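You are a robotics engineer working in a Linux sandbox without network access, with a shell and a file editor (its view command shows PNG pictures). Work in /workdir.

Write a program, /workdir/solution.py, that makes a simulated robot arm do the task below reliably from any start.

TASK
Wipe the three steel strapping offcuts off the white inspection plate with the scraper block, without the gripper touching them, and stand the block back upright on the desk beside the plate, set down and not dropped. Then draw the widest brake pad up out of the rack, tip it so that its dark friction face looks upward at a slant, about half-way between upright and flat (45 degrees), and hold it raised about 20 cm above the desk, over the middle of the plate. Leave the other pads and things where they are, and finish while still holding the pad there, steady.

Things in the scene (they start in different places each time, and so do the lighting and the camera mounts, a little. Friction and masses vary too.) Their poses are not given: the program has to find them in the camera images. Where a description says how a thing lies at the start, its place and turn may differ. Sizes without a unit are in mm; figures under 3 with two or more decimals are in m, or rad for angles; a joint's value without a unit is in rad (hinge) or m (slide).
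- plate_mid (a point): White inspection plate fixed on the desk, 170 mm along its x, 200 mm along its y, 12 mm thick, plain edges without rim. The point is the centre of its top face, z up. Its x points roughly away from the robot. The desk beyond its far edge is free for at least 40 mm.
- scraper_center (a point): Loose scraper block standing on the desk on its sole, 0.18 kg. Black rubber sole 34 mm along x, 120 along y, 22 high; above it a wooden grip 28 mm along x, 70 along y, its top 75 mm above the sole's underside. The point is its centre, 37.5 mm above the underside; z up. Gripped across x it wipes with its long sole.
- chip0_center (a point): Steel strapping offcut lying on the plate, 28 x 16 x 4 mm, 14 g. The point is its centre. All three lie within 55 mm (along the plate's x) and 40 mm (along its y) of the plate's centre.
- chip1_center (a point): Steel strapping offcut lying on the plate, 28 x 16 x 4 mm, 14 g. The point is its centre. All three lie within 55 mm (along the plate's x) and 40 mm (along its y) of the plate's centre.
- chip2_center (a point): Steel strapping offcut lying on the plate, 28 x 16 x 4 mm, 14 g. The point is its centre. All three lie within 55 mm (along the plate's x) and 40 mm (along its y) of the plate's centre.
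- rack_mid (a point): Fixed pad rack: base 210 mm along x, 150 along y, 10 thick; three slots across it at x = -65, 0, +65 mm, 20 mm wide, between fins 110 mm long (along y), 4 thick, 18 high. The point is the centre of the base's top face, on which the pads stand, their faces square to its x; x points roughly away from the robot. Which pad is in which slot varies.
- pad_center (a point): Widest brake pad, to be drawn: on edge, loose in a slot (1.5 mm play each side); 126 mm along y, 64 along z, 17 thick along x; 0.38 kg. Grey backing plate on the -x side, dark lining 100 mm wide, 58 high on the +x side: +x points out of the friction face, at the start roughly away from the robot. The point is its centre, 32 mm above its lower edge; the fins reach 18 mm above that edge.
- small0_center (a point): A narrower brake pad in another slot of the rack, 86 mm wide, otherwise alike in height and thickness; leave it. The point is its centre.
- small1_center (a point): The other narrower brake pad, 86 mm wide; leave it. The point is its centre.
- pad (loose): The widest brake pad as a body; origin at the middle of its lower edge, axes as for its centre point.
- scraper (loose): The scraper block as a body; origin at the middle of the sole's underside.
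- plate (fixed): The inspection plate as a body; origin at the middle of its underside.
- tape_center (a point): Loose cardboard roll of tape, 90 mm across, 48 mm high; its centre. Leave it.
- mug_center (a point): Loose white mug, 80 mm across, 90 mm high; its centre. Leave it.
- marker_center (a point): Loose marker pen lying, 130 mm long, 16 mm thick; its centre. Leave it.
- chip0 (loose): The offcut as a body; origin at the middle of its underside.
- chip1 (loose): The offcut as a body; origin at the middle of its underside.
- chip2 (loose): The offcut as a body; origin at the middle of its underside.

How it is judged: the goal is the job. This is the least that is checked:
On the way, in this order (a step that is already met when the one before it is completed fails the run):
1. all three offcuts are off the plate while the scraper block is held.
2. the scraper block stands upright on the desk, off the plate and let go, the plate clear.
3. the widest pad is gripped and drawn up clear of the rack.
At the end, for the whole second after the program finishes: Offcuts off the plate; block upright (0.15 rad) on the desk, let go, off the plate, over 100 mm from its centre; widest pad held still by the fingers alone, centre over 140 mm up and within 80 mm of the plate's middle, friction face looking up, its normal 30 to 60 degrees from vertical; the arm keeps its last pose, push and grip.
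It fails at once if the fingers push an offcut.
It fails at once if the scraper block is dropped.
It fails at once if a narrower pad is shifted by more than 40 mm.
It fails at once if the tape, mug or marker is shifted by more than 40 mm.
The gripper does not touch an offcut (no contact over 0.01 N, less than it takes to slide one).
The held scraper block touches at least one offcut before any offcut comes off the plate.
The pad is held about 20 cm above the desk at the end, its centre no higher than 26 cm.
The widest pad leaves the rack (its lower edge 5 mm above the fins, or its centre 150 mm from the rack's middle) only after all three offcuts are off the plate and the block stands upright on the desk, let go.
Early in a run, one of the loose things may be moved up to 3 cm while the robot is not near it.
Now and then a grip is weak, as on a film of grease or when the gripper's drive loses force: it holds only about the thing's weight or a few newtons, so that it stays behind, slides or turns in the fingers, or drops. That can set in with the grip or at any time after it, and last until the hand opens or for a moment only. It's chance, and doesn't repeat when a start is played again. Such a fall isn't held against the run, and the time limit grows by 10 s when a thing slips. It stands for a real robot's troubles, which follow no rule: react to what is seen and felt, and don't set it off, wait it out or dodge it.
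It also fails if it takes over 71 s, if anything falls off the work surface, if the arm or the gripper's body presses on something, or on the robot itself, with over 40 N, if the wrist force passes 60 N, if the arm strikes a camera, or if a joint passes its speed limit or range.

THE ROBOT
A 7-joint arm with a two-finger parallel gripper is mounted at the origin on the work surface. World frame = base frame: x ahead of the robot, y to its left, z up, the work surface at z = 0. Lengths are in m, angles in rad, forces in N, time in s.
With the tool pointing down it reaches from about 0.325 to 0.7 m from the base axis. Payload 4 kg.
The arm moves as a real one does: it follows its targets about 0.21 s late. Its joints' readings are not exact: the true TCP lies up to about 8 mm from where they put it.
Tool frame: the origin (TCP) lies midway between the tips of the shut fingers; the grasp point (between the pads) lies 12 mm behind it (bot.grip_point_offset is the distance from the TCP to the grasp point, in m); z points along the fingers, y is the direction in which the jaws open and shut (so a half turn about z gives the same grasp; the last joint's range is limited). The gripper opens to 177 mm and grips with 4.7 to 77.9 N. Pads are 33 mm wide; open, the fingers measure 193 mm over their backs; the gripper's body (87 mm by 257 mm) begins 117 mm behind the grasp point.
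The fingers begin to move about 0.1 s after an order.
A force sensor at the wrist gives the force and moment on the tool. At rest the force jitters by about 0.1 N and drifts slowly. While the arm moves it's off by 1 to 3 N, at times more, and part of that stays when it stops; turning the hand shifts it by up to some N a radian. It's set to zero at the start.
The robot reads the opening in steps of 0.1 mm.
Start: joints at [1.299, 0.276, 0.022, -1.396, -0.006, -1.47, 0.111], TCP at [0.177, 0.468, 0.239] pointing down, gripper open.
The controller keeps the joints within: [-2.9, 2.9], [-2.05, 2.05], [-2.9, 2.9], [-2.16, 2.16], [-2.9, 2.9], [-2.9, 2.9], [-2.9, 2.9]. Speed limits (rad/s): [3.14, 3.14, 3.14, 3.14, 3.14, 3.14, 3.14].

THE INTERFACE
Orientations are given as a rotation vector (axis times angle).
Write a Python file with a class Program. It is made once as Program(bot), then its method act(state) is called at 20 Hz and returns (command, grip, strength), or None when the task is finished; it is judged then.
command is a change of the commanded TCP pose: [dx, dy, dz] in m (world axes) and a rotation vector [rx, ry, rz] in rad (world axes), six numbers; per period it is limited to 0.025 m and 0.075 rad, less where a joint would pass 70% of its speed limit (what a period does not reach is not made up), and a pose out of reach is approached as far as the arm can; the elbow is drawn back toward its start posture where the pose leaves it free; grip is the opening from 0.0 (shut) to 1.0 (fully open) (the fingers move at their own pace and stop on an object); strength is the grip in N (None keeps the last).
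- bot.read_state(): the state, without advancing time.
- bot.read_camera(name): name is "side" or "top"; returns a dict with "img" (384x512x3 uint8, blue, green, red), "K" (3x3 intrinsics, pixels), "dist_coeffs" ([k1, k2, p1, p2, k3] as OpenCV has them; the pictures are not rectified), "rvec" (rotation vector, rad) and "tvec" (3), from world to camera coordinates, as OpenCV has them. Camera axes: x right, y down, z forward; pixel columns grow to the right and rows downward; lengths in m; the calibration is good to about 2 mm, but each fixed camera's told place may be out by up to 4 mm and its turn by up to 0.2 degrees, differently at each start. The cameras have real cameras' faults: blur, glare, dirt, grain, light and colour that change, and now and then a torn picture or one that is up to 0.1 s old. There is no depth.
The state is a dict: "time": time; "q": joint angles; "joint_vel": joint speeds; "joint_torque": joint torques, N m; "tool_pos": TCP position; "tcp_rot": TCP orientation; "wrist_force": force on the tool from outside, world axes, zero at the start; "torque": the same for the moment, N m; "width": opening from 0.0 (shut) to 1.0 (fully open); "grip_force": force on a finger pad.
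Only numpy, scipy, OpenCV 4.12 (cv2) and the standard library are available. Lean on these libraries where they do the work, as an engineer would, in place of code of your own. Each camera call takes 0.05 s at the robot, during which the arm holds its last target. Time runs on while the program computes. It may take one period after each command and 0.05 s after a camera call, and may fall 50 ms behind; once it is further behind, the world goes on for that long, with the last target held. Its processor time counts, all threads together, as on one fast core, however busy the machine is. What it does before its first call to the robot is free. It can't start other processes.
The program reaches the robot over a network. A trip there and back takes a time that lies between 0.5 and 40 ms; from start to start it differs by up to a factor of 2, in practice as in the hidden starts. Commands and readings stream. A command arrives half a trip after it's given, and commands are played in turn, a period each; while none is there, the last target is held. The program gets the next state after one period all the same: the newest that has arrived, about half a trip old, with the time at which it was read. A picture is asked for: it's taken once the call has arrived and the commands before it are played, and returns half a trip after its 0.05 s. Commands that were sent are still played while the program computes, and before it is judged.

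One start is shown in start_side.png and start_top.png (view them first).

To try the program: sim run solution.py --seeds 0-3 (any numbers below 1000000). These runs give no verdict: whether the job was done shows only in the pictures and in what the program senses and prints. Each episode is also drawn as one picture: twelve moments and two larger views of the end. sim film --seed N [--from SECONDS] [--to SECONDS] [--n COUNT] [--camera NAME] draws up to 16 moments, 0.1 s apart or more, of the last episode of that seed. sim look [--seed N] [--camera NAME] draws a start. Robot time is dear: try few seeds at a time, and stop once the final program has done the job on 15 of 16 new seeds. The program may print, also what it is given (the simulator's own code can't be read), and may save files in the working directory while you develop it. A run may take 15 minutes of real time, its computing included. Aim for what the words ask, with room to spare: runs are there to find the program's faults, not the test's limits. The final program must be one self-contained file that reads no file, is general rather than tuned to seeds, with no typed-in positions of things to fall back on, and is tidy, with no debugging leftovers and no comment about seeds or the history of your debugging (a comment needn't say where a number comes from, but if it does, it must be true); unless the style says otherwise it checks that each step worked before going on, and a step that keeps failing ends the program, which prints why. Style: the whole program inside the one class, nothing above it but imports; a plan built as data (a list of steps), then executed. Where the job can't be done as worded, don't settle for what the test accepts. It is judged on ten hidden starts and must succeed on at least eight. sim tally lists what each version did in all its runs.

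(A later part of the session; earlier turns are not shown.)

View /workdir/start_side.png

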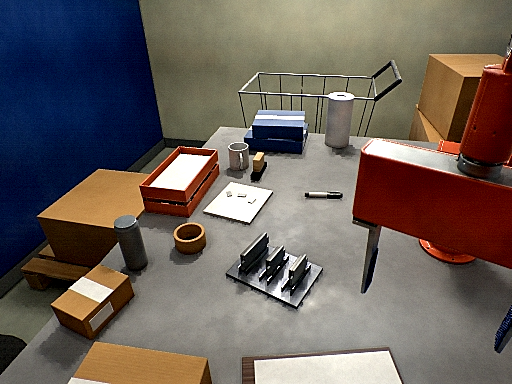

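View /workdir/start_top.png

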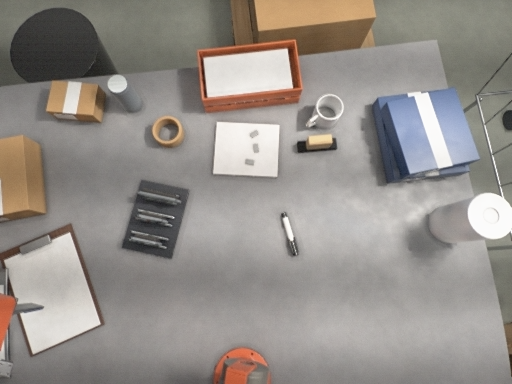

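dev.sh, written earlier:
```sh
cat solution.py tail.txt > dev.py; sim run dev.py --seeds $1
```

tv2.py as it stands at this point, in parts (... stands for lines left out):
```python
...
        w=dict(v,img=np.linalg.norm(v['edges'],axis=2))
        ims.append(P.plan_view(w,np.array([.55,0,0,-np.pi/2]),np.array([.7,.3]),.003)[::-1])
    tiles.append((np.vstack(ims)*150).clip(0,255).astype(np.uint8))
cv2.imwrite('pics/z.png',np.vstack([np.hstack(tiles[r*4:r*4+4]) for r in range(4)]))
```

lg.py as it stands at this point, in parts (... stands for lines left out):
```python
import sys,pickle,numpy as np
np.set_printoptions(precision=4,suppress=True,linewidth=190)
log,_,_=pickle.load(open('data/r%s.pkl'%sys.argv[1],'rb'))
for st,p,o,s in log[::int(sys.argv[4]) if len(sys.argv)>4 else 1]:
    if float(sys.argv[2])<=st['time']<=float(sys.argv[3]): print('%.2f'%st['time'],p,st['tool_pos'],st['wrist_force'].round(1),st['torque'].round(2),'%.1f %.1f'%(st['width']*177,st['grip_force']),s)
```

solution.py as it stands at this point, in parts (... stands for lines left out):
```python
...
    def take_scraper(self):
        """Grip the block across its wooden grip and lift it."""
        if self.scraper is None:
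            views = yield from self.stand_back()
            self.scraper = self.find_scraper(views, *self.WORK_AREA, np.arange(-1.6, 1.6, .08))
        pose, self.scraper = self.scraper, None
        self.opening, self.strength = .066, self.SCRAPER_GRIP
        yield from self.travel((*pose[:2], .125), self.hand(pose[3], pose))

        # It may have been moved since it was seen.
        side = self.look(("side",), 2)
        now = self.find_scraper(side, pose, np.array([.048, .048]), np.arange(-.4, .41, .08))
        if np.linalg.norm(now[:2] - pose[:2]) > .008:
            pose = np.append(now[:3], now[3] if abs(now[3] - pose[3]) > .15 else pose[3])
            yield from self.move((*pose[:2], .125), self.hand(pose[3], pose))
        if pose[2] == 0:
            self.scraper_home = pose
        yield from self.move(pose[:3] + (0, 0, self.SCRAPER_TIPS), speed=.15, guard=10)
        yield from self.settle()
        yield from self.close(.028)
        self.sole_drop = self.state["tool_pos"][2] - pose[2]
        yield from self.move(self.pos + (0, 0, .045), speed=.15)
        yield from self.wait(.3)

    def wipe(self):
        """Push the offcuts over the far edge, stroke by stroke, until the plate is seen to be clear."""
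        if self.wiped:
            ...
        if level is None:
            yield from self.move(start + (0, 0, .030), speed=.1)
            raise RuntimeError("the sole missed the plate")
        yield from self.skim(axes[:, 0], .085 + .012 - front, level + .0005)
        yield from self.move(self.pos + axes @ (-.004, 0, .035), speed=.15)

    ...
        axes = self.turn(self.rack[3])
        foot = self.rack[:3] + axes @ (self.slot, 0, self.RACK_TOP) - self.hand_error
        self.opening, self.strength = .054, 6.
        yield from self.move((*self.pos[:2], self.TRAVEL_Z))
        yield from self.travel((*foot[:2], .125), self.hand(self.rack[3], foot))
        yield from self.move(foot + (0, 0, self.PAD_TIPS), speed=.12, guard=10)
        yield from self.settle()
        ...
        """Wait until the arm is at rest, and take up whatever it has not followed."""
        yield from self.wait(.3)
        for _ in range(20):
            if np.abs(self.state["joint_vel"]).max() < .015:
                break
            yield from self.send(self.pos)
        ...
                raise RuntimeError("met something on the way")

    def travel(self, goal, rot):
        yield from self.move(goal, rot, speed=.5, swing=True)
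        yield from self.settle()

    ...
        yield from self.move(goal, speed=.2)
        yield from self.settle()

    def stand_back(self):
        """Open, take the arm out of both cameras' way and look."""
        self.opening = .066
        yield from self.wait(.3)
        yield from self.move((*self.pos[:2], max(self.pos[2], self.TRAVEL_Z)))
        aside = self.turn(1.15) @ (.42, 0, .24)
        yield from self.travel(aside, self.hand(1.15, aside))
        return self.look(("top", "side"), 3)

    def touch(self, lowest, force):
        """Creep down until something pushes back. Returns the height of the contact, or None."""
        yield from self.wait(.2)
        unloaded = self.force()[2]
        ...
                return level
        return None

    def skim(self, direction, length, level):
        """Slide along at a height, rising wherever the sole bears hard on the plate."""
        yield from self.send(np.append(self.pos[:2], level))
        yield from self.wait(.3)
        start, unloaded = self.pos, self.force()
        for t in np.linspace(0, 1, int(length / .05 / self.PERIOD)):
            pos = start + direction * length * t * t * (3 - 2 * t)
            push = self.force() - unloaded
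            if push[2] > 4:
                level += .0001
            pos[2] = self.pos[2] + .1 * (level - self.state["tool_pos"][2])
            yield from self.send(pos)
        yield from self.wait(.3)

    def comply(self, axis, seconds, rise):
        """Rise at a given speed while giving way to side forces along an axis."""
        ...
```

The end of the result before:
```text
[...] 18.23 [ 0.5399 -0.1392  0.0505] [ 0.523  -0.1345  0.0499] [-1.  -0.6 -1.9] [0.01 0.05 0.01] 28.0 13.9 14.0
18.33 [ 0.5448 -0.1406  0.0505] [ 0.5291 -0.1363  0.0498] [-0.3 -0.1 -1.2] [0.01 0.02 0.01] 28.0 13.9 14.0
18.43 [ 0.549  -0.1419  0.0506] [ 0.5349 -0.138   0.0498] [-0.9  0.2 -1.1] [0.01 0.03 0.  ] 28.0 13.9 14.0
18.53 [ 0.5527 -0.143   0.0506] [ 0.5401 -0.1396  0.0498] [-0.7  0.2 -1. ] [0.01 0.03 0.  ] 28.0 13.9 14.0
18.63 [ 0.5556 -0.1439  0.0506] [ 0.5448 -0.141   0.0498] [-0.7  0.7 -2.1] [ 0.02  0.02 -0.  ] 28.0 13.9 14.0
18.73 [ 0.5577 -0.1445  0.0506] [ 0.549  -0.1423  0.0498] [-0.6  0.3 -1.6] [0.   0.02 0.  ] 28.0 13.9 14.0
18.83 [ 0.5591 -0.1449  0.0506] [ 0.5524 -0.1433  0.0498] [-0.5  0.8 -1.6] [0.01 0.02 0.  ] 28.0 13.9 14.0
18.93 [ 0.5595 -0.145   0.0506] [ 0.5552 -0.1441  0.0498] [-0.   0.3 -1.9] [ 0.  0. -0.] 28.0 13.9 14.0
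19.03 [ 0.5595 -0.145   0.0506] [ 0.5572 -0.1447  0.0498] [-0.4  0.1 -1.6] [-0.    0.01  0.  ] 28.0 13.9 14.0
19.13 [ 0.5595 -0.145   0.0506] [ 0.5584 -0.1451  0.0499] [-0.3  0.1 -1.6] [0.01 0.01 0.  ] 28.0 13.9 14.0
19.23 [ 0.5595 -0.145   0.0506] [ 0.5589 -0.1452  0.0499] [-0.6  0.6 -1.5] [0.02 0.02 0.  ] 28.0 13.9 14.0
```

```bash
cd /workdir; python3 - <<'E'
s=open('solution.py').read()
def rep(a,b):
    global s
    assert s.count(a)==1,a
    s=s.replace(a,b)
def func(name,new):
    global s
    import re
    i=s.index("    def %s("%name); m=re.search(r"\n\n    (def |@|# -)",s[i:]); j=i+m.start() if m else len(s)
    s=s[:i]+new.strip('\n')+s[j:]
func('move','''
    def move(self, goal, rot=None, speed=.4, spin=1.2, guard=None, swing=False):
        """Move smoothly on a line, or swinging about the base; speed and spin are the peak rates."""
        start, goal, first = self.pos, np.array(goal, float), self.rot
        turn = np.zeros(3) if rot is None else (rot * first.inv()).as_rotvec()
        ends = [np.log(complex(*p[:2])) for p in (start, goal)]
        distance = np.linalg.norm(goal - start) + 1e-9
        if swing:
            distance = np.hypot(abs(ends[1] - ends[0]) * np.exp(max(np.real(ends))), goal[2] - start[2])
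        ramp = int(np.clip(max(np.sqrt(distance), np.linalg.norm(turn)) / self.PERIOD, 1, 8))
        cruise = int(max(distance / speed, np.linalg.norm(turn) / spin) / self.PERIOD) + 1
        rates = np.convolve(np.ones(max(cruise, ramp)), np.ones(ramp))
        unloaded = self.force()
        for share in np.cumsum(rates) / rates.sum():
            pos = start + share * (goal - start)
            if swing:
                level = np.exp(ends[0] + share * (ends[1] - ends[0]))
                pos[:2] = level.real, level.imag
            yield from self.send(pos, Rotation.from_rotvec(share * turn) * first)
            if guard and np.linalg.norm(self.force() - unloaded) > guard:
                back = (start - goal) / distance
                yield from self.send(self.pos + back * min(.02, (self.state["tool_pos"] - self.pos) @ back + .002))
                raise RuntimeError("met something on the way")
''')
rep("speed=.5, swing=True","speed=.48, swing=True")
rep('''max() < .015:''','''max() < .03:''')
func('skim','''
    def skim(self, direction, length, level):
        """Slide along at a height, rising wherever the sole bears on the plate."""
        yield from self.send(np.append(self.pos[:2], level + .001))
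        yield from self.wait(.35)
        start, unloaded = self.pos, self.force()
        for t in np.linspace(0, 1, int(length / .06 / self.PERIOD)):
            pos = start + direction * length * t * t * (3 - 2 * t)
            if self.force()[2] - unloaded[2] > 4:
                level += .0001
            pos[2] = self.pos[2] + .08 * (level - self.state["tool_pos"][2])
            yield from self.send(pos)
        yield from self.wait(.3)
''')
rep("level + .0005)","level + .001)")
func('stand_back','''
    def stand_back(self):
        """Open, swing the arm out of both cameras' way and look."""
        self.opening = .066
        yield from self.wait(.3)
        yield from self.move((*self.pos[:2], max(self.pos[2], self.TRAVEL_Z)))
        bearing = 1.15 if self.pos[1] > .1 else -1.15
        aside = self.turn(bearing) @ (.42, 0, .24)
        yield from self.travel(aside, self.hand(bearing, aside))
        return self.look(("top", "side"), 3)
''')
rep('''        pose, self.scraper = self.scraper, None
        self.opening, self.strength = .066, self.SCRAPER_GRIP
''','''        pose, self.scraper = self.scraper, None
        self.opening, self.strength = .070, self.SCRAPER_GRIP
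        if self.pos[2] < .125:
            yield from self.wait(.2)
            yield from self.move((*self.pos[:2], .125))
''')
rep('''        if pose[2] == 0:
''','''        self.scraper = pose
        if pose[2] == 0:
''')
rep('''        yield from self.move(self.pos + (0, 0, .045), speed=.15)
        yield from self.wait(.3)
''','''        yield from self.move(self.pos + (0, 0, .045), speed=.15)
        yield from self.wait(.4)
        self.scraper = None
''')
rep('''        yield from self.move((*self.pos[:2], self.TRAVEL_Z))
        yield from self.travel((*foot''','''        yield from self.move((*self.pos[:2], max(self.pos[2], .125)))
        yield from self.travel((*foot''')
open('solution.py','w').write(s)
t=open('tail.txt').read()
t=t.replace("        if r is None or len","""        w=bool(s.held_width and st['grip_force']<.7*s.strength and s.log[-8][3]==s.strength)
        if w!=getattr(s,'w',False): s.p('WEAK' if w else 'weak over',round(st['grip_force'],1),st['tool_pos'])
        s.w=w
        if r is None or len""")
open('tail.txt','w').write(t)
open('ed.py','w').write('''
import re
s=open('solution.py').read()
def rep(a,b):
    global s
    assert s.count(a)==1,(s.count(a),a)
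    s=s.replace(a,b)
def func(name,new):
    global s
    i=s.index("    def %s("%name); m=re.search(r"\\n\\n    (def |@|# -)",s[i:]); j=i+m.start() if m else len(s)
    s=s[:i]+new.strip('\\n')+s[j:]
def save(): open('solution.py','w').write(s)
''')
E
sh dev.sh 2-9
```

```text
seed 2: ran (35.45 s, 1.0 s of it while the program computed)
  peaks (forces smoothed over 0.04 s; joint_speed as a share of its limit): {'wrist_N': 9.71, 'joint_speed': 0.36}
  printed:
    log 660988
      0.0 scraper [ 0.3941 -0.3624  0.      0.003 ]
      0.0 plate [ 0.4727 -0.1477  0.     -0.0238] rack [0.5699 0.2038 0.     0.3337] 0.0 scr [ 0.3941 -0.3624  0.      0.003 ]
      6.0 scraper [ 0.4101 -0.355   0.      0.0363]
      8.0 closed 0.028 [0.4 0.1 0.2]
      8.9 chips [([-0.043, 0.025], 186, 652), ([0.003, 0.02], 185, 668), ([0.047, -0.026], 183, 680)]
      10.5 sight [0.0036 0.0009 0.    ]
      12.6 touch 4.6
      15.9 skim F [-0.9 -0.5 -2.6] [0.9 1.  2.5] z [-1.1  0.1  1.8 -0.1 -0.2 -0.1 -0.  -0. ]
      18.1 chips []
      20.2 touch 5.0
      21.5 scraper [ 0.4134 -0.3534  0.      0.0569]
      26.8 closed 0.0169 [-0.2  0.2  2. ]
    34.1 s: done
    end [ 0.473  -0.1498  0.1979] [ 0.6442  0.3784 -0.3658 -1.8447 -0.6931 -1.2005  0.52  ] [-1.2914 -0.0839 -2.1926] [ 1.3441  0.1561 -0.0075] 0.016833957158962798
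seed 3: ran (35.12 s, 0.97 s of it while the program computed)
  peaks (forces smoothed over 0.04 s; joint_speed as a share of its limit): {'wrist_N': 6.76, 'joint_speed': 0.35}
  printed:
    log 653988
      0.0 scraper [ 0.4217 -0.4409  0.     -0.1263]
      0.0 plate [ 0.5315 -0.2026  0.      0.0527] rack [ 0.5592  0.291   0.     -0.0316] 0.065 scr [ 0.4217 -0.4409  0.     -0.1263]
      6.4 scraper [ 0.4426 -0.4558  0.     -0.117 ]
      8.4 closed 0.028 [ 0.  -0.4  1.7]
      9.3 chips [([0.005, -0.035], 180, 732), ([0.049, 0.001], 176, 732), ([-0.051, -0.009], 172, 700)]
      11.0 sight [ 0.0001 -0.0192  0.    ]
      13.4 touch 4.3
      16.9 skim F [-1.3 -0.8 -3.4] [0.3 0.8 0.3] z [-1.   0.4  1.4  0.1 -0.1 -0.1 -0.  -0. ]
      18.7 chips []
      21.3 touch 5.9
      22.6 scraper [ 0.3735 -0.1567  0.      0.0844]
      26.8 closed 0.0169 [-4.3 -0.6  3. ]
    33.8 s: done
    end [ 0.5315 -0.2047  0.1979] [ 0.4838  0.5184 -0.3936 -1.6522 -0.6525 -1.1636  0.3898] [ 0.083  -1.2018 -4.3278] [ 1.5604  0.101  -0.0108] 0.016833957158962798
seed 4: ran (33.77 s, 0.98 s of it while the program computed)
  peaks (forces smoothed over 0.04 s; joint_speed as a share of its limit): {'wrist_N': 7.03, 'joint_speed': 0.36}
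  printed:
    log 564988
      0.0 scraper [ 0.4711 -0.3017  0.      0.0361]
      0.0 plate [ 0.5308 -0.1177  0.     -0.2553] rack [ 0.4903  0.1754  0.     -0.2867] 0.065 scr [ 0.4711 -0.3017  0.      0.0361]
      5.8 scraper [ 0.493  -0.3112  0.      0.0851]
      7.9 closed 0.028 [ 1.5 -0.4  2. ]
      8.8 chips [([-0.044, -0.011], 164, 652), ([0.007, 0.002], 161, 748), ([0.051, 0.02], 150, 720)]
      10.4 sight [-0.0008 -0.0044  0.    ]
      12.6 touch 4.3
      16.0 skim F [-0.8 -0.9 -3.6] [1.2 1.2 2.1] z [-1.  -0.4  2.3 -0.1 -0.2 -0.1 -0.  -0. ]
      18.1 chips []
      20.1 touch 5.0
      21.4 scraper [ 0.4917 -0.3108  0.      0.081 ]
      25.5 closed 0.0169 [0.3 0.1 1.4]
    32.4 s: done
    end [ 0.5316 -0.1201  0.199 ] [ 0.6196  0.4516 -0.3249 -1.7292 -0.6984 -1.1908  0.454 ] [-0.2784  2.6577 -4.8902] [ 1.4665  0.2905 -0.0213] 0.016833957158962798
seed 5: ran (34.81 s, 1.06 s of it while the program computed)
  peaks (forces smoothed over 0.04 s; joint_speed as a share of its limit): {'wrist_N': 5.49, 'joint_speed': 0.35}
  printed:
    log 711988
      0.0 scraper [ 0.5513 -0.3727  0.     -0.358 ]
      0.0 plate [ 0.5534  0.0474  0.     -0.1305] rack [ 0.4812  0.2924  0.     -0.1122] -0.065 scr [ 0.5513 -0.3727  0.     -0.358 ]
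      6.5 scraper [ 0.5523 -0.376   0.     -0.3379]
      8.3 closed 0.028 [ 0.3 -0.   1.7]
      9.2 chips [([-0.0, 0.031], 124, 584), ([0.051, 0.028], 123, 644), ([-0.048, -0.017], 116, 476)]
      12.3 sight [ 0.0023 -0.0048  0.    ]
      14.4 touch 4.6
      17.9 skim F [-1.3 -1.1 -2.6] [0.5 0.1 2.1] z [-1.1  0.6  1.3  0.1 -0.1 -0.1 -0.  -0. ]
      19.6 chips []
      22.3 touch 6.0
      23.6 scraper [ 0.4135  0.064   0.     -0.1189]
      27.3 closed 0.0169 [-0.3  0.   1.8]
    33.5 s: done
    end [0.5546 0.0454 0.198 ] [ 0.8937  0.4678 -0.3068 -1.7034 -0.7031 -1.1908  0.4436] [ 0.6077  1.7207 -5.9157] [ 1.4738  0.6928 -0.0028] 0.016833957158962798
seed 6: ran (34.18 s, 1.07 s of it while the program computed)
  peaks (forces smoothed over 0.04 s; joint_speed as a share of its limit): {'wrist_N': 5.57, 'joint_speed': 0.41}
  printed:
    log 538035
      0.0 scraper [ 0.4052 -0.2929  0.     -0.2127]
      0.0 plate [ 0.6332  0.0075  0.     -0.0736] rack [0.5587 0.3143 0.     0.1591] -0.065 scr [ 0.4052 -0.2929  0.     -0.2127]
      5.8 scraper [ 0.4047 -0.2952  0.     -0.2202]
      7.7 closed 0.028 [-0.2  0.3  3. ]
      8.6 chips [([-0.039, 0.009], 131, 712), ([0.048, 0.034], 118, 736), ([0.006, -0.031], 117, 708)]
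      10.4 sight [ 0.0009 -0.0032  0.    ]
      12.8 touch 3.6
      16.2 skim F [-2.  -0.5 -2.2] [-0.2  0.9  2.4] z [-1.   0.2  1.4  0.2 -0.1 -0.2 -0.2  0.2]
      18.0 chips []
      20.8 touch 5.0
      22.1 scraper [ 0.4946  0.0171  0.     -0.0624]
      26.0 closed 0.0169 [-1.5  0.4  1.8]
    32.8 s: done
    end [0.6341 0.0056 0.1979] [ 0.7395  0.6225 -0.3449 -1.4696 -0.6416 -1.1814  0.3033] [ 1.2724 -2.1056 -2.6857] [1.2248 0.5753 0.0609] 0.016833957158962798
seed 7: ran (34.89 s, 1.04 s of it while the program computed)
  peaks (forces smoothed over 0.04 s; joint_speed as a share of its limit): {'wrist_N': 11.24, 'joint_speed': 0.43}
  printed:
    log 484035
      0.0 scraper [ 0.6013 -0.3323  0.      0.3742]
      0.0 plate [ 0.5417 -0.0929  0.     -0.1607] rack [ 0.5586  0.1438  0.     -0.502 ] -0.065 scr [ 0.6013 -0.3323  0.      0.3742]
      5.5 scraper [ 0.5862 -0.3413  0.      0.3432]
      7.8 closed 0.028 [-0.4  1.9  0.7]
      8.7 chips [([0.006, -0.007], 134, 668), ([0.048, -0.008], 132, 680), ([-0.049, 0.026], 120, 640)]
      11.4 sight [ 0.0005 -0.0011  0.    ]
      13.1 touch 4.7
      16.6 skim F [-1.4 -0.4 -2.8] [0.3 2.  4.1] z [-1.2 -1.2  0.1  0.3  0.2  0.  -0.  -0. ]
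      19.3 chips []
      21.8 touch 4.9
      23.2 scraper [ 0.5815 -0.3432  0.      0.3727]
      27.2 closed 0.0169 [-5.3  1.8  6.1]
    33.6 s: done
    end [ 0.5424 -0.0946  0.1989] [ 0.648   0.4561 -0.3071 -1.7177 -0.7043 -1.1939  0.451 ] [-0.1983 -0.5018 -2.6391] [ 1.3096  0.3487 -0.007 ] 0.016833957158962798
seed 8: ran (35.02 s, 0.99 s of it while the program computed)
  peaks (forces smoothed over 0.04 s; joint_speed as a share of its limit): {'wrist_N': 9.37, 'joint_speed': 0.35}
  printed:
    log 643036
      0.0 scraper [ 0.4215 -0.4492  0.     -0.2934]
      0.0 plate [0.5644 0.0054 0.     0.1699] rack [ 0.5957  0.2646  0.     -0.1002] 0.0 scr [ 0.4215 -0.4492  0.     -0.2934]
      6.4 scraper [ 0.4378 -0.4489  0.     -0.263 ]
      8.4 closed 0.0279 [0.6 0.1 2.3]
      9.3 chips [([0.049, -0.025], 124, 732), ([-0.001, -0.003], 113, 668), ([-0.041, -0.01], 111, 696)]
      12.3 sight [-0.001  -0.0011  0.    ]
      14.4 touch 4.5
      17.8 skim F [ 1.3 -1.1 -3. ] [ 2.5  0.6 -1.5] z [-0.9  1.1  0.7  0.1 -0.  -0.  -0.  -0. ]
      19.6 chips []
      22.2 touch 5.8
      23.5 scraper [ 0.4263 -0.0156  0.      0.1811]
      27.1 closed 0.0169 [-2.3  0.5  3.7]
    33.7 s: done
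    end [0.5652 0.0035 0.1979] [ 0.8319  0.495  -0.3456 -1.6727 -0.6801 -1.1779  0.4152] [-2.2006  2.8875 -5.0534] [ 1.3791  0.6325 -0.0418] 0.016833957158962798
seed 9: ran (37.17 s, 1.11 s of it while the program computed)
  peaks (forces smoothed over 0.04 s; joint_speed as a share of its limit): {'wrist_N': 7.79, 'joint_speed': 0.37}
  printed:
    log 064038
      0.0 scraper [ 0.4    -0.4697  0.     -0.3103]
      0.0 plate [ 0.5058 -0.0425  0.      0.1656] rack [0.593  0.2784 0.     0.3436] 0.065 scr [ 0.4    -0.4697  0.     -0.3103]
      6.6 scraper [ 0.4201 -0.4589  0.     -0.2774]
      8.7 closed 0.0279 [0.1 0.6 1.6]
      9.6 chips [([0.045, 0.023], 126, 740), ([-0.002, -0.007], 116, 648), ([-0.044, 0.029], 115, 644)]
      12.5 sight [ 0.0053 -0.0076  0.    ]
      14.6 touch 4.8
      17.9 skim F [-1.   0.2 -3. ] [ 0.5  1.6 -1.2] z [-0.6  1.   0.5  0.1 -0.  -0.  -0.  -0. ]
      19.7 chips []
      22.2 touch 6.0
      23.5 scraper [ 0.3706 -0.0736  0.      0.0807]
      28.4 closed 0.0169 [-0.3  1.2  0.3]
    35.8 s: done
    end [ 0.5068 -0.045   0.1986] [ 0.8647  0.4101 -0.3987 -1.8078 -0.6765 -1.1858  0.4872] [-1.3112 -0.488  -3.7021] [1.4852 0.5444 0.0204] 0.016833957158962798
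seed 2 drawn, picture: /workdir/pics/film_27_2.png
seed 3 drawn, picture: /workdir/pics/film_27_3.png
seed 4 drawn, picture: /workdir/pics/film_27_4.png
seed 5 drawn, picture: /workdir/pics/film_27_5.png
seed 6 drawn, picture: /workdir/pics/film_27_6.png
seed 7 drawn, picture: /workdir/pics/film_27_7.png
seed 8 drawn, picture: /workdir/pics/film_27_8.png
seed 9 drawn, picture: /workdir/pics/film_27_9.png
8 run
```

View /workdir/pics/film_27_3.png

```bash
cd /workdir; cat > ends.py <<'E'
import sys,cv2,numpy as np,glob
ims=[cv2.imread(f)[675:1125] for f in sys.argv[1:]]
ims=[np.hstack([cv2.resize(i[90:370,150:500],None,fx=1.5,fy=1.5),cv2.resize(i[60:340,720:1020],None,fx=1.5,fy=1.5)]) for i in ims]
for i,f in zip(ims,sys.argv[1:]): cv2.putText(i,f[5:],(5,20),0,.6,(0,255,255),2)
if len(ims)%2: ims.append(ims[0]*0)
cv2.imwrite('pics/z.png',np.vstack([np.hstack(ims[k:k+2]) for k in range(0,len(ims),2)]))
E
python3 ends.py pics/film_27_*.png
cat > shots.py <<'E'
import sys,pickle,numpy as np,cv2
_,shots,_=pickle.load(open('data/r%s.pkl'%sys.argv[1],'rb'))
ts=sorted({t for t,n,c in shots})
ims=[]
for t in ts:
    im=np.mean([c['img'] for u,n,c in shots if u==t and n=='side'],0).astype(np.uint8)[110:270,190:380]
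    im=cv2.resize(im,None,fx=3,fy=3,interpolation=cv2.INTER_CUBIC);cv2.putText(im,'%.1f'%t,(5,20),0,.6,(0,255,255),2);ims.append(im)
while len(ims)%3: ims.append(ims[0]*0)
cv2.imwrite('pics/z2.png',np.vstack([np.hstack(ims[k:k+3]) for k in range(0,len(ims),3)]))
E
python3 shots.py 653988; python3 lg.py 653988 26.2 30.5 2;python3 lg.py 564988 12.4 14.6 2
```

View /workdir/pics/z.png

View /workdir/pics/z2.png

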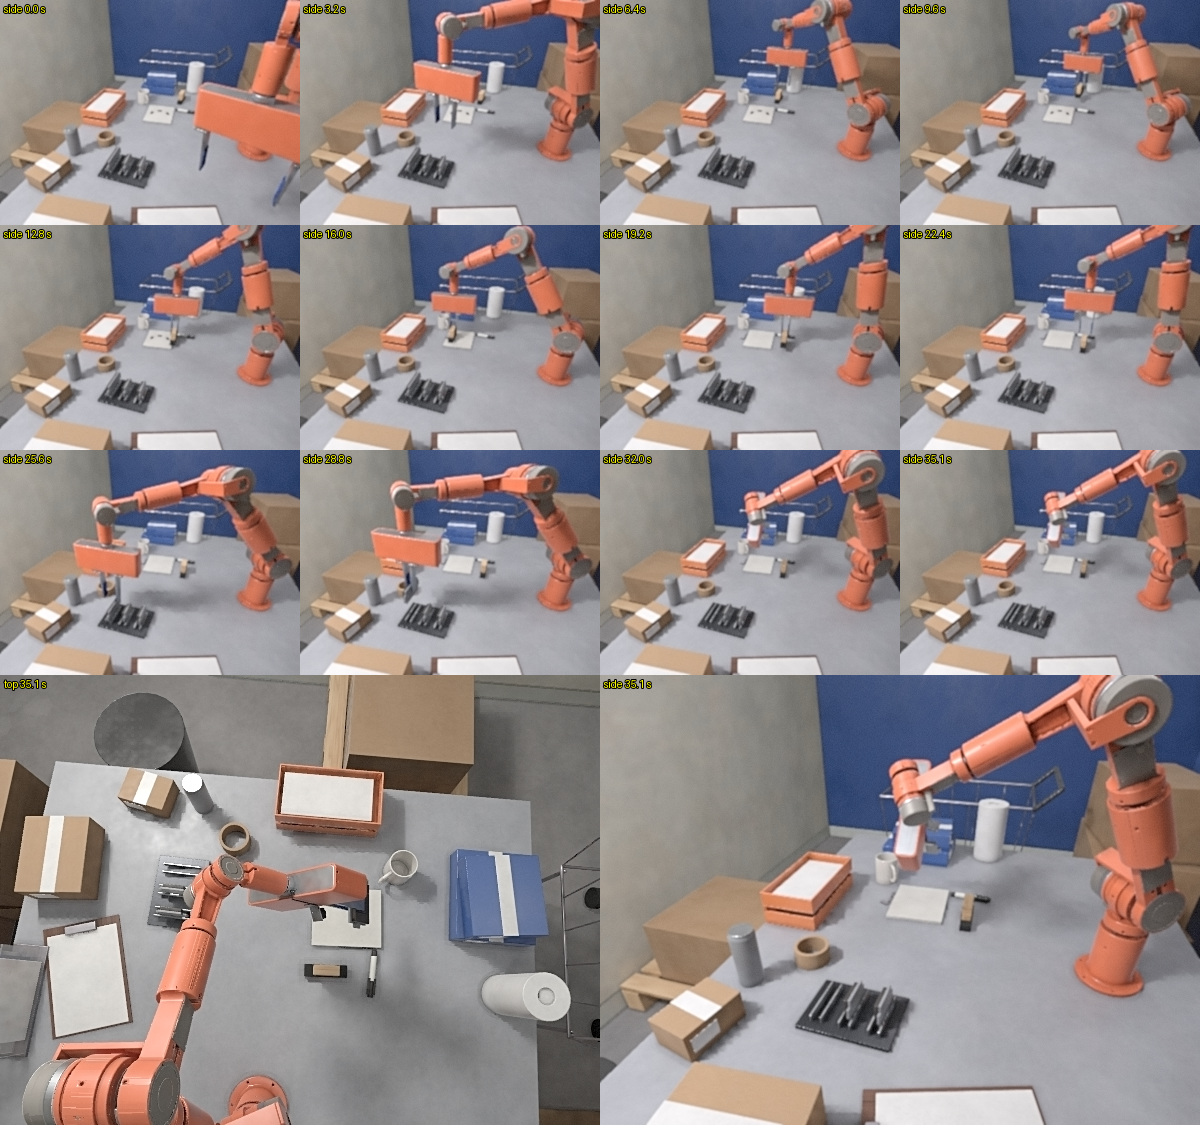

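```text
26.29 [0.6251 0.289  0.039 ] [0.6251 0.2891 0.0403] [-0.2  0.2 -0.6] [-0.01  0.02  0.01] 54.0 0.0 6.0
26.39 [0.6251 0.289  0.039 ] [0.6251 0.2891 0.0397] [-0.1 -0.  -0.4] [0.   0.01 0.  ] 54.0 0.0 6.0
26.49 [0.6251 0.289  0.039 ] [0.6251 0.2891 0.0394] [-0.2  0.2 -0.3] [ 0.01  0.01 -0.  ] 46.0 0.0 6.0
26.59 [0.6251 0.289  0.039 ] [0.625  0.2891 0.0392] [-0.1  0.2 -0.3] [0.01 0.02 0.  ] 27.5 0.0 6.0
26.69 [0.6251 0.289  0.039 ] [0.6235 0.2891 0.0389] [-4.7 -0.8  2.4] [-0.25  1.16  0.  ] 16.9 6.0 6.0
26.79 [0.625 0.289 0.039] [0.6235 0.2891 0.0389] [-4.3 -0.6  3. ] [-0.12  1.13  0.01] 16.9 6.0 45.0
26.89 [0.6249 0.289  0.039 ] [0.6235 0.2891 0.0389] [-3.4  0.1  3.4] [0.05 1.   0.01] 16.8 45.0 45.0
26.99 [0.6248 0.289  0.039 ] [0.6235 0.2891 0.0389] [-3.9  0.1  4.4] [0.07 1.15 0.  ] 16.8 45.0 45.0
27.09 [0.6247 0.289  0.039 ] [0.6235 0.2891 0.0389] [-4.4  0.3  5. ] [0.07 1.26 0.01] 16.8 45.0 45.0
27.19 [0.6246 0.2891 0.039 ] [0.6235 0.2891 0.0389] [-4.3  0.2  4.8] [0.07 1.23 0.01] 16.8 45.0 45.0
27.29 [0.6245 0.2891 0.0408] [0.6235 0.2891 0.0389] [-4.2  0.1  4.6] [0.06 1.2  0.01] 16.8 45.0 45.0
27.39 [0.6244 0.2891 0.0443] [0.6235 0.2891 0.0389] [-4.3  0.3  4.4] [0.05 1.24 0.01] 16.8 45.0 45.0
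27.49 [0.6244 0.2891 0.0478] [0.6235 0.2891 0.0389] [-3.7  0.5  3.8] [0.13 1.07 0.01] 16.8 45.0 45.0
27.59 [0.6243 0.2891 0.0513] [0.6235 0.2891 0.039 ] [-2.   0.3 -4.9] [0.13 0.57 0.03] 16.8 45.0 45.0
27.69 [0.6243 0.2891 0.0548] [0.6234 0.2884 0.0406] [-1.6 -0.6 -4.6] [-0.02  0.4   0.08] 16.8 45.0 45.0
27.79 [0.6243 0.2891 0.0583] [0.6234 0.288  0.0434] [-1.5 -0.4 -5.2] [-0.04  0.32  0.06] 16.8 45.0 45.0
27.89 [0.6243 0.2891 0.0618] [0.6234 0.2883 0.0484] [-1.8  0.1 -5.3] [-0.02  0.53  0.1 ] 16.8 45.0 45.0
27.99 [0.6243 0.2891 0.0654] [0.6234 0.2886 0.0533] [-2.4 -0.1 -5.3] [-0.02  0.71  0.13] 16.8 45.0 45.0
28.09 [0.6243 0.2891 0.075 ] [0.6238 0.2888 0.0577] [-1.  -0.6 -5.7] [-0.11  0.14 -0.  ] 16.8 45.0 45.0
28.19 [0.6243 0.2891 0.0923] [0.6268 0.2895 0.063 ] [ 1.7  0.  -5.9] [ 0.08 -0.26 -0.  ] 16.8 45.0 45.0
28.29 [0.6243 0.2891 0.1116] [0.6257 0.288  0.07  ] [-0.7  0.2 -5.7] [-0.    0.03  0.  ] 16.8 45.0 45.0
28.39 [0.6243 0.2891 0.1308] [0.6242 0.2869 0.0822] [-0.9 -0.6 -5. ] [-0.09  0.1   0.  ] 16.8 45.0 45.0
28.49 [0.6243 0.2891 0.1442] [0.6247 0.2875 0.0988] [ 0.1  0.6 -4.8] [-0.03 -0.01  0.  ] 16.8 45.0 45.0
28.59 [0.6243 0.2891 0.15  ] [0.6247 0.2881 0.1167] [ 0.   0.1 -5.2] [-0.03  0.01 -0.  ] 16.8 45.0 45.0
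28.69 [0.6243 0.2891 0.15  ] [0.6248 0.2886 0.1326] [-0.5  0.6 -3.9] [-0.01  0.    0.  ] 16.8 45.0 45.0
28.79 [0.6243 0.2891 0.15  ] [0.6248 0.2888 0.1429] [ 0.2  0.1 -2.9] [-0.02 -0.01 -0.  ] 16.8 45.0 45.0
28.89 [0.6243 0.2891 0.15  ] [0.6243 0.2889 0.1472] [-0.1  0.3 -4.5] [-0.02  0.01  0.  ] 16.8 45.0 45.0
28.99 [0.6243 0.2891 0.15  ] [0.6241 0.2889 0.1486] [-0.1 -0.2 -4.5] [-0.02  0.02 -0.  ] 16.8 45.0 45.0
29.09 [0.6235 0.2847 0.1504] [0.6241 0.2888 0.1493] [-0.2 -0.1 -4.5] [-0.03  0.    0.  ] 16.8 45.0 45.0
29.19 [0.6215 0.2744 0.1514] [0.6241 0.2888 0.1496] [-0.5  0.2 -5.4] [-0.03  0.02  0.  ] 16.8 45.0 45.0
29.29 [0.6185 0.2582 0.153 ] [0.6248 0.2881 0.1514] [-0.6  0.6 -3.9] [0.06 0.04 0.01] 16.8 45.0 45.0
29.39 [0.6144 0.2362 0.1551] [0.6233 0.2822 0.1518] [-0.4  0.8 -3.6] [0.06 0.05 0.01] 16.8 45.0 45.0
29.49 [0.6099 0.2127 0.1574] [0.6208 0.2706 0.1528] [ 0.   1.3 -4.8] [0.15 0.03 0.01] 16.8 45.0 45.0
29.59 [0.6055 0.1891 0.1597] [0.618  0.2532 0.1547] [-0.3  0.2 -4.6] [0.16 0.1  0.01] 16.8 45.0 45.0
29.69 [0.6011 0.1656 0.162 ] [0.6141 0.2325 0.157 ] [ 0.1  0.7 -4.8] [0.19 0.13 0.01] 16.8 45.0 45.0
29.79 [0.5967 0.1421 0.1642] [0.609  0.2095 0.1594] [ 0.   0.8 -5.6] [0.25 0.17 0.01] 16.8 45.0 45.0
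29.89 [0.5923 0.1186 0.1665] [0.6045 0.1862 0.1616] [ 1.7 -2.  -4.8] [0.3  0.23 0.01] 16.8 45.0 45.0
29.99 [0.5879 0.0951 0.1688] [0.6001 0.1629 0.1639] [-0.5 -0.4 -3.9] [ 0.37  0.29 -0.01] 16.8 45.0 45.0
30.09 [0.5835 0.0716 0.1711] [0.5957 0.1395 0.1662] [ 0.2 -0.5 -4.7] [ 0.45  0.33 -0.01] 16.8 45.0 45.0
30.19 [0.579  0.0481 0.1734] [0.5913 0.116  0.1684] [-0.1 -1.  -4.2] [ 0.54  0.36 -0.01] 16.8 45.0 45.0
30.29 [0.5746 0.0246 0.1756] [0.587  0.0925 0.1706] [-1.  -1.1 -5.2] [ 0.62  0.38 -0.  ] 16.8 45.0 45.0
30.39 [0.5702 0.001  0.1779] [0.5826 0.0691 0.1728] [-0.4 -1.4 -4.5] [ 0.71  0.4  -0.01] 16.8 45.0 45.0
30.49 [ 0.5658 -0.0225  0.1802] [0.5783 0.0456 0.175 ] [ 0.  -0.5 -5.9] [ 0.78  0.43 -0.01] 16.8 45.0 45.0
12.44 [ 0.4515 -0.0873  0.0473] [ 0.4515 -0.0873  0.0484] [ 0.4  0.3 -2.1] [ 0.01 -0.    0.  ] 28.0 13.9 14.0
12.54 [ 0.4515 -0.0873  0.0482] [ 0.4516 -0.0872  0.0482] [0.2 0.5 0.2] [ 0.02  0.14 -0.03] 28.0 13.9 14.0
12.64 [ 0.4515 -0.0873  0.0502] [ 0.4517 -0.0872  0.0482] [-0.7  1.3  3.7] [0.18 0.34 0.  ] 28.0 13.9 14.0
12.74 [ 0.4515 -0.0873  0.0502] [ 0.4516 -0.0872  0.0482] [-0.4  1.   3.3] [0.13 0.27 0.01] 28.0 13.9 14.0
12.84 [ 0.4515 -0.0873  0.0502] [ 0.4516 -0.0872  0.0482] [0.1 1.  2.7] [0.11 0.11 0.01] 28.0 13.9 14.0
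12.94 [ 0.4515 -0.0873  0.0502] [ 0.4516 -0.0873  0.0482] [0.5 1.  2.1] [ 0.11 -0.04  0.01] 28.0 13.9 14.0
13.04 [ 0.4517 -0.0874  0.0504] [ 0.4516 -0.0873  0.0482] [0.9 1.2 2. ] [ 0.17 -0.09  0.01] 28.0 14.0 14.0
13.14 [ 0.453  -0.0877  0.0505] [ 0.4511 -0.0873  0.0483] [ 0.9  0.5 -0.9] [ 0.   -0.22  0.03] 28.0 13.9 14.0
13.24 [ 0.4555 -0.0884  0.0507] [ 0.4502 -0.0874  0.0484] [ 0.3  0.2 -2.4] [-0.01  0.    0.  ] 28.0 13.9 14.0
13.34 [ 0.4591 -0.0893  0.0507] [ 0.4499 -0.0874  0.0493] [-0.8  0.4 -2.2] [-0.01  0.07  0.01] 28.0 13.9 14.0
13.44 [ 0.4637 -0.0905  0.0505] [ 0.4533 -0.0877  0.0511] [ 0.7  0.6 -2. ] [ 0.04 -0.    0.  ] 28.0 13.9 14.0
13.54 [ 0.4692 -0.092   0.05  ] [ 0.4569 -0.0888  0.0522] [ 0.4  0.  -2.7] [0.02 0.02 0.  ] 28.0 13.9 14.0
13.64 [ 0.4755 -0.0936  0.0496] [ 0.4606 -0.0901  0.0519] [-0.2  0.7 -2.3] [0.01 0.03 0.  ] 28.0 13.9 14.0
13.74 [ 0.4825 -0.0954  0.0492] [ 0.4655 -0.091   0.0512] [-0.2 -0.3 -1.1] [0.04 0.08 0.01] 28.0 13.9 14.0
13.84 [ 0.49   -0.0974  0.049 ] [ 0.4713 -0.092   0.0505] [ 0.9 -0.  -1.9] [ 0.01 -0.02  0.  ] 28.0 13.9 14.0
13.94 [ 0.4981 -0.0995  0.0489] [ 0.4774 -0.0936  0.0496] [ 0.2 -0.2 -2.7] [ 0.01  0.05 -0.  ] 28.0 14.0 14.0
14.04 [ 0.5065 -0.1017  0.0489] [ 0.4845 -0.0957  0.0492] [ 0.4  0.9 -2.2] [-0.    0.02  0.01] 28.0 13.9 14.0
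14.14 [ 0.5152 -0.104   0.0489] [ 0.4921 -0.0978  0.049 ] [ 0.7  0.5 -2.4] [-0.01  0.02 -0.  ] 28.0 13.9 14.0
14.24 [ 0.5241 -0.1063  0.049 ] [ 0.5002 -0.1     0.0489] [ 0.4 -0.2 -2.5] [0.   0.03 0.  ] 28.0 13.9 14.0
14.34 [ 0.5331 -0.1086  0.049 ] [ 0.5087 -0.1022  0.0489] [-0.6 -0.4 -3. ] [-0.    0.03 -0.  ] 28.0 13.9 14.0
14.44 [ 0.5421 -0.111   0.049 ] [ 0.5174 -0.1045  0.0489] [ 0.6 -0.9 -1.8] [-0.01  0.02  0.  ] 28.0 13.9 14.0
14.54 [ 0.5509 -0.1133  0.0491] [ 0.5263 -0.1068  0.049 ] [-0.2 -0.4 -1.9] [-0.02  0.03 -0.  ] 28.0 13.9 14.0
```

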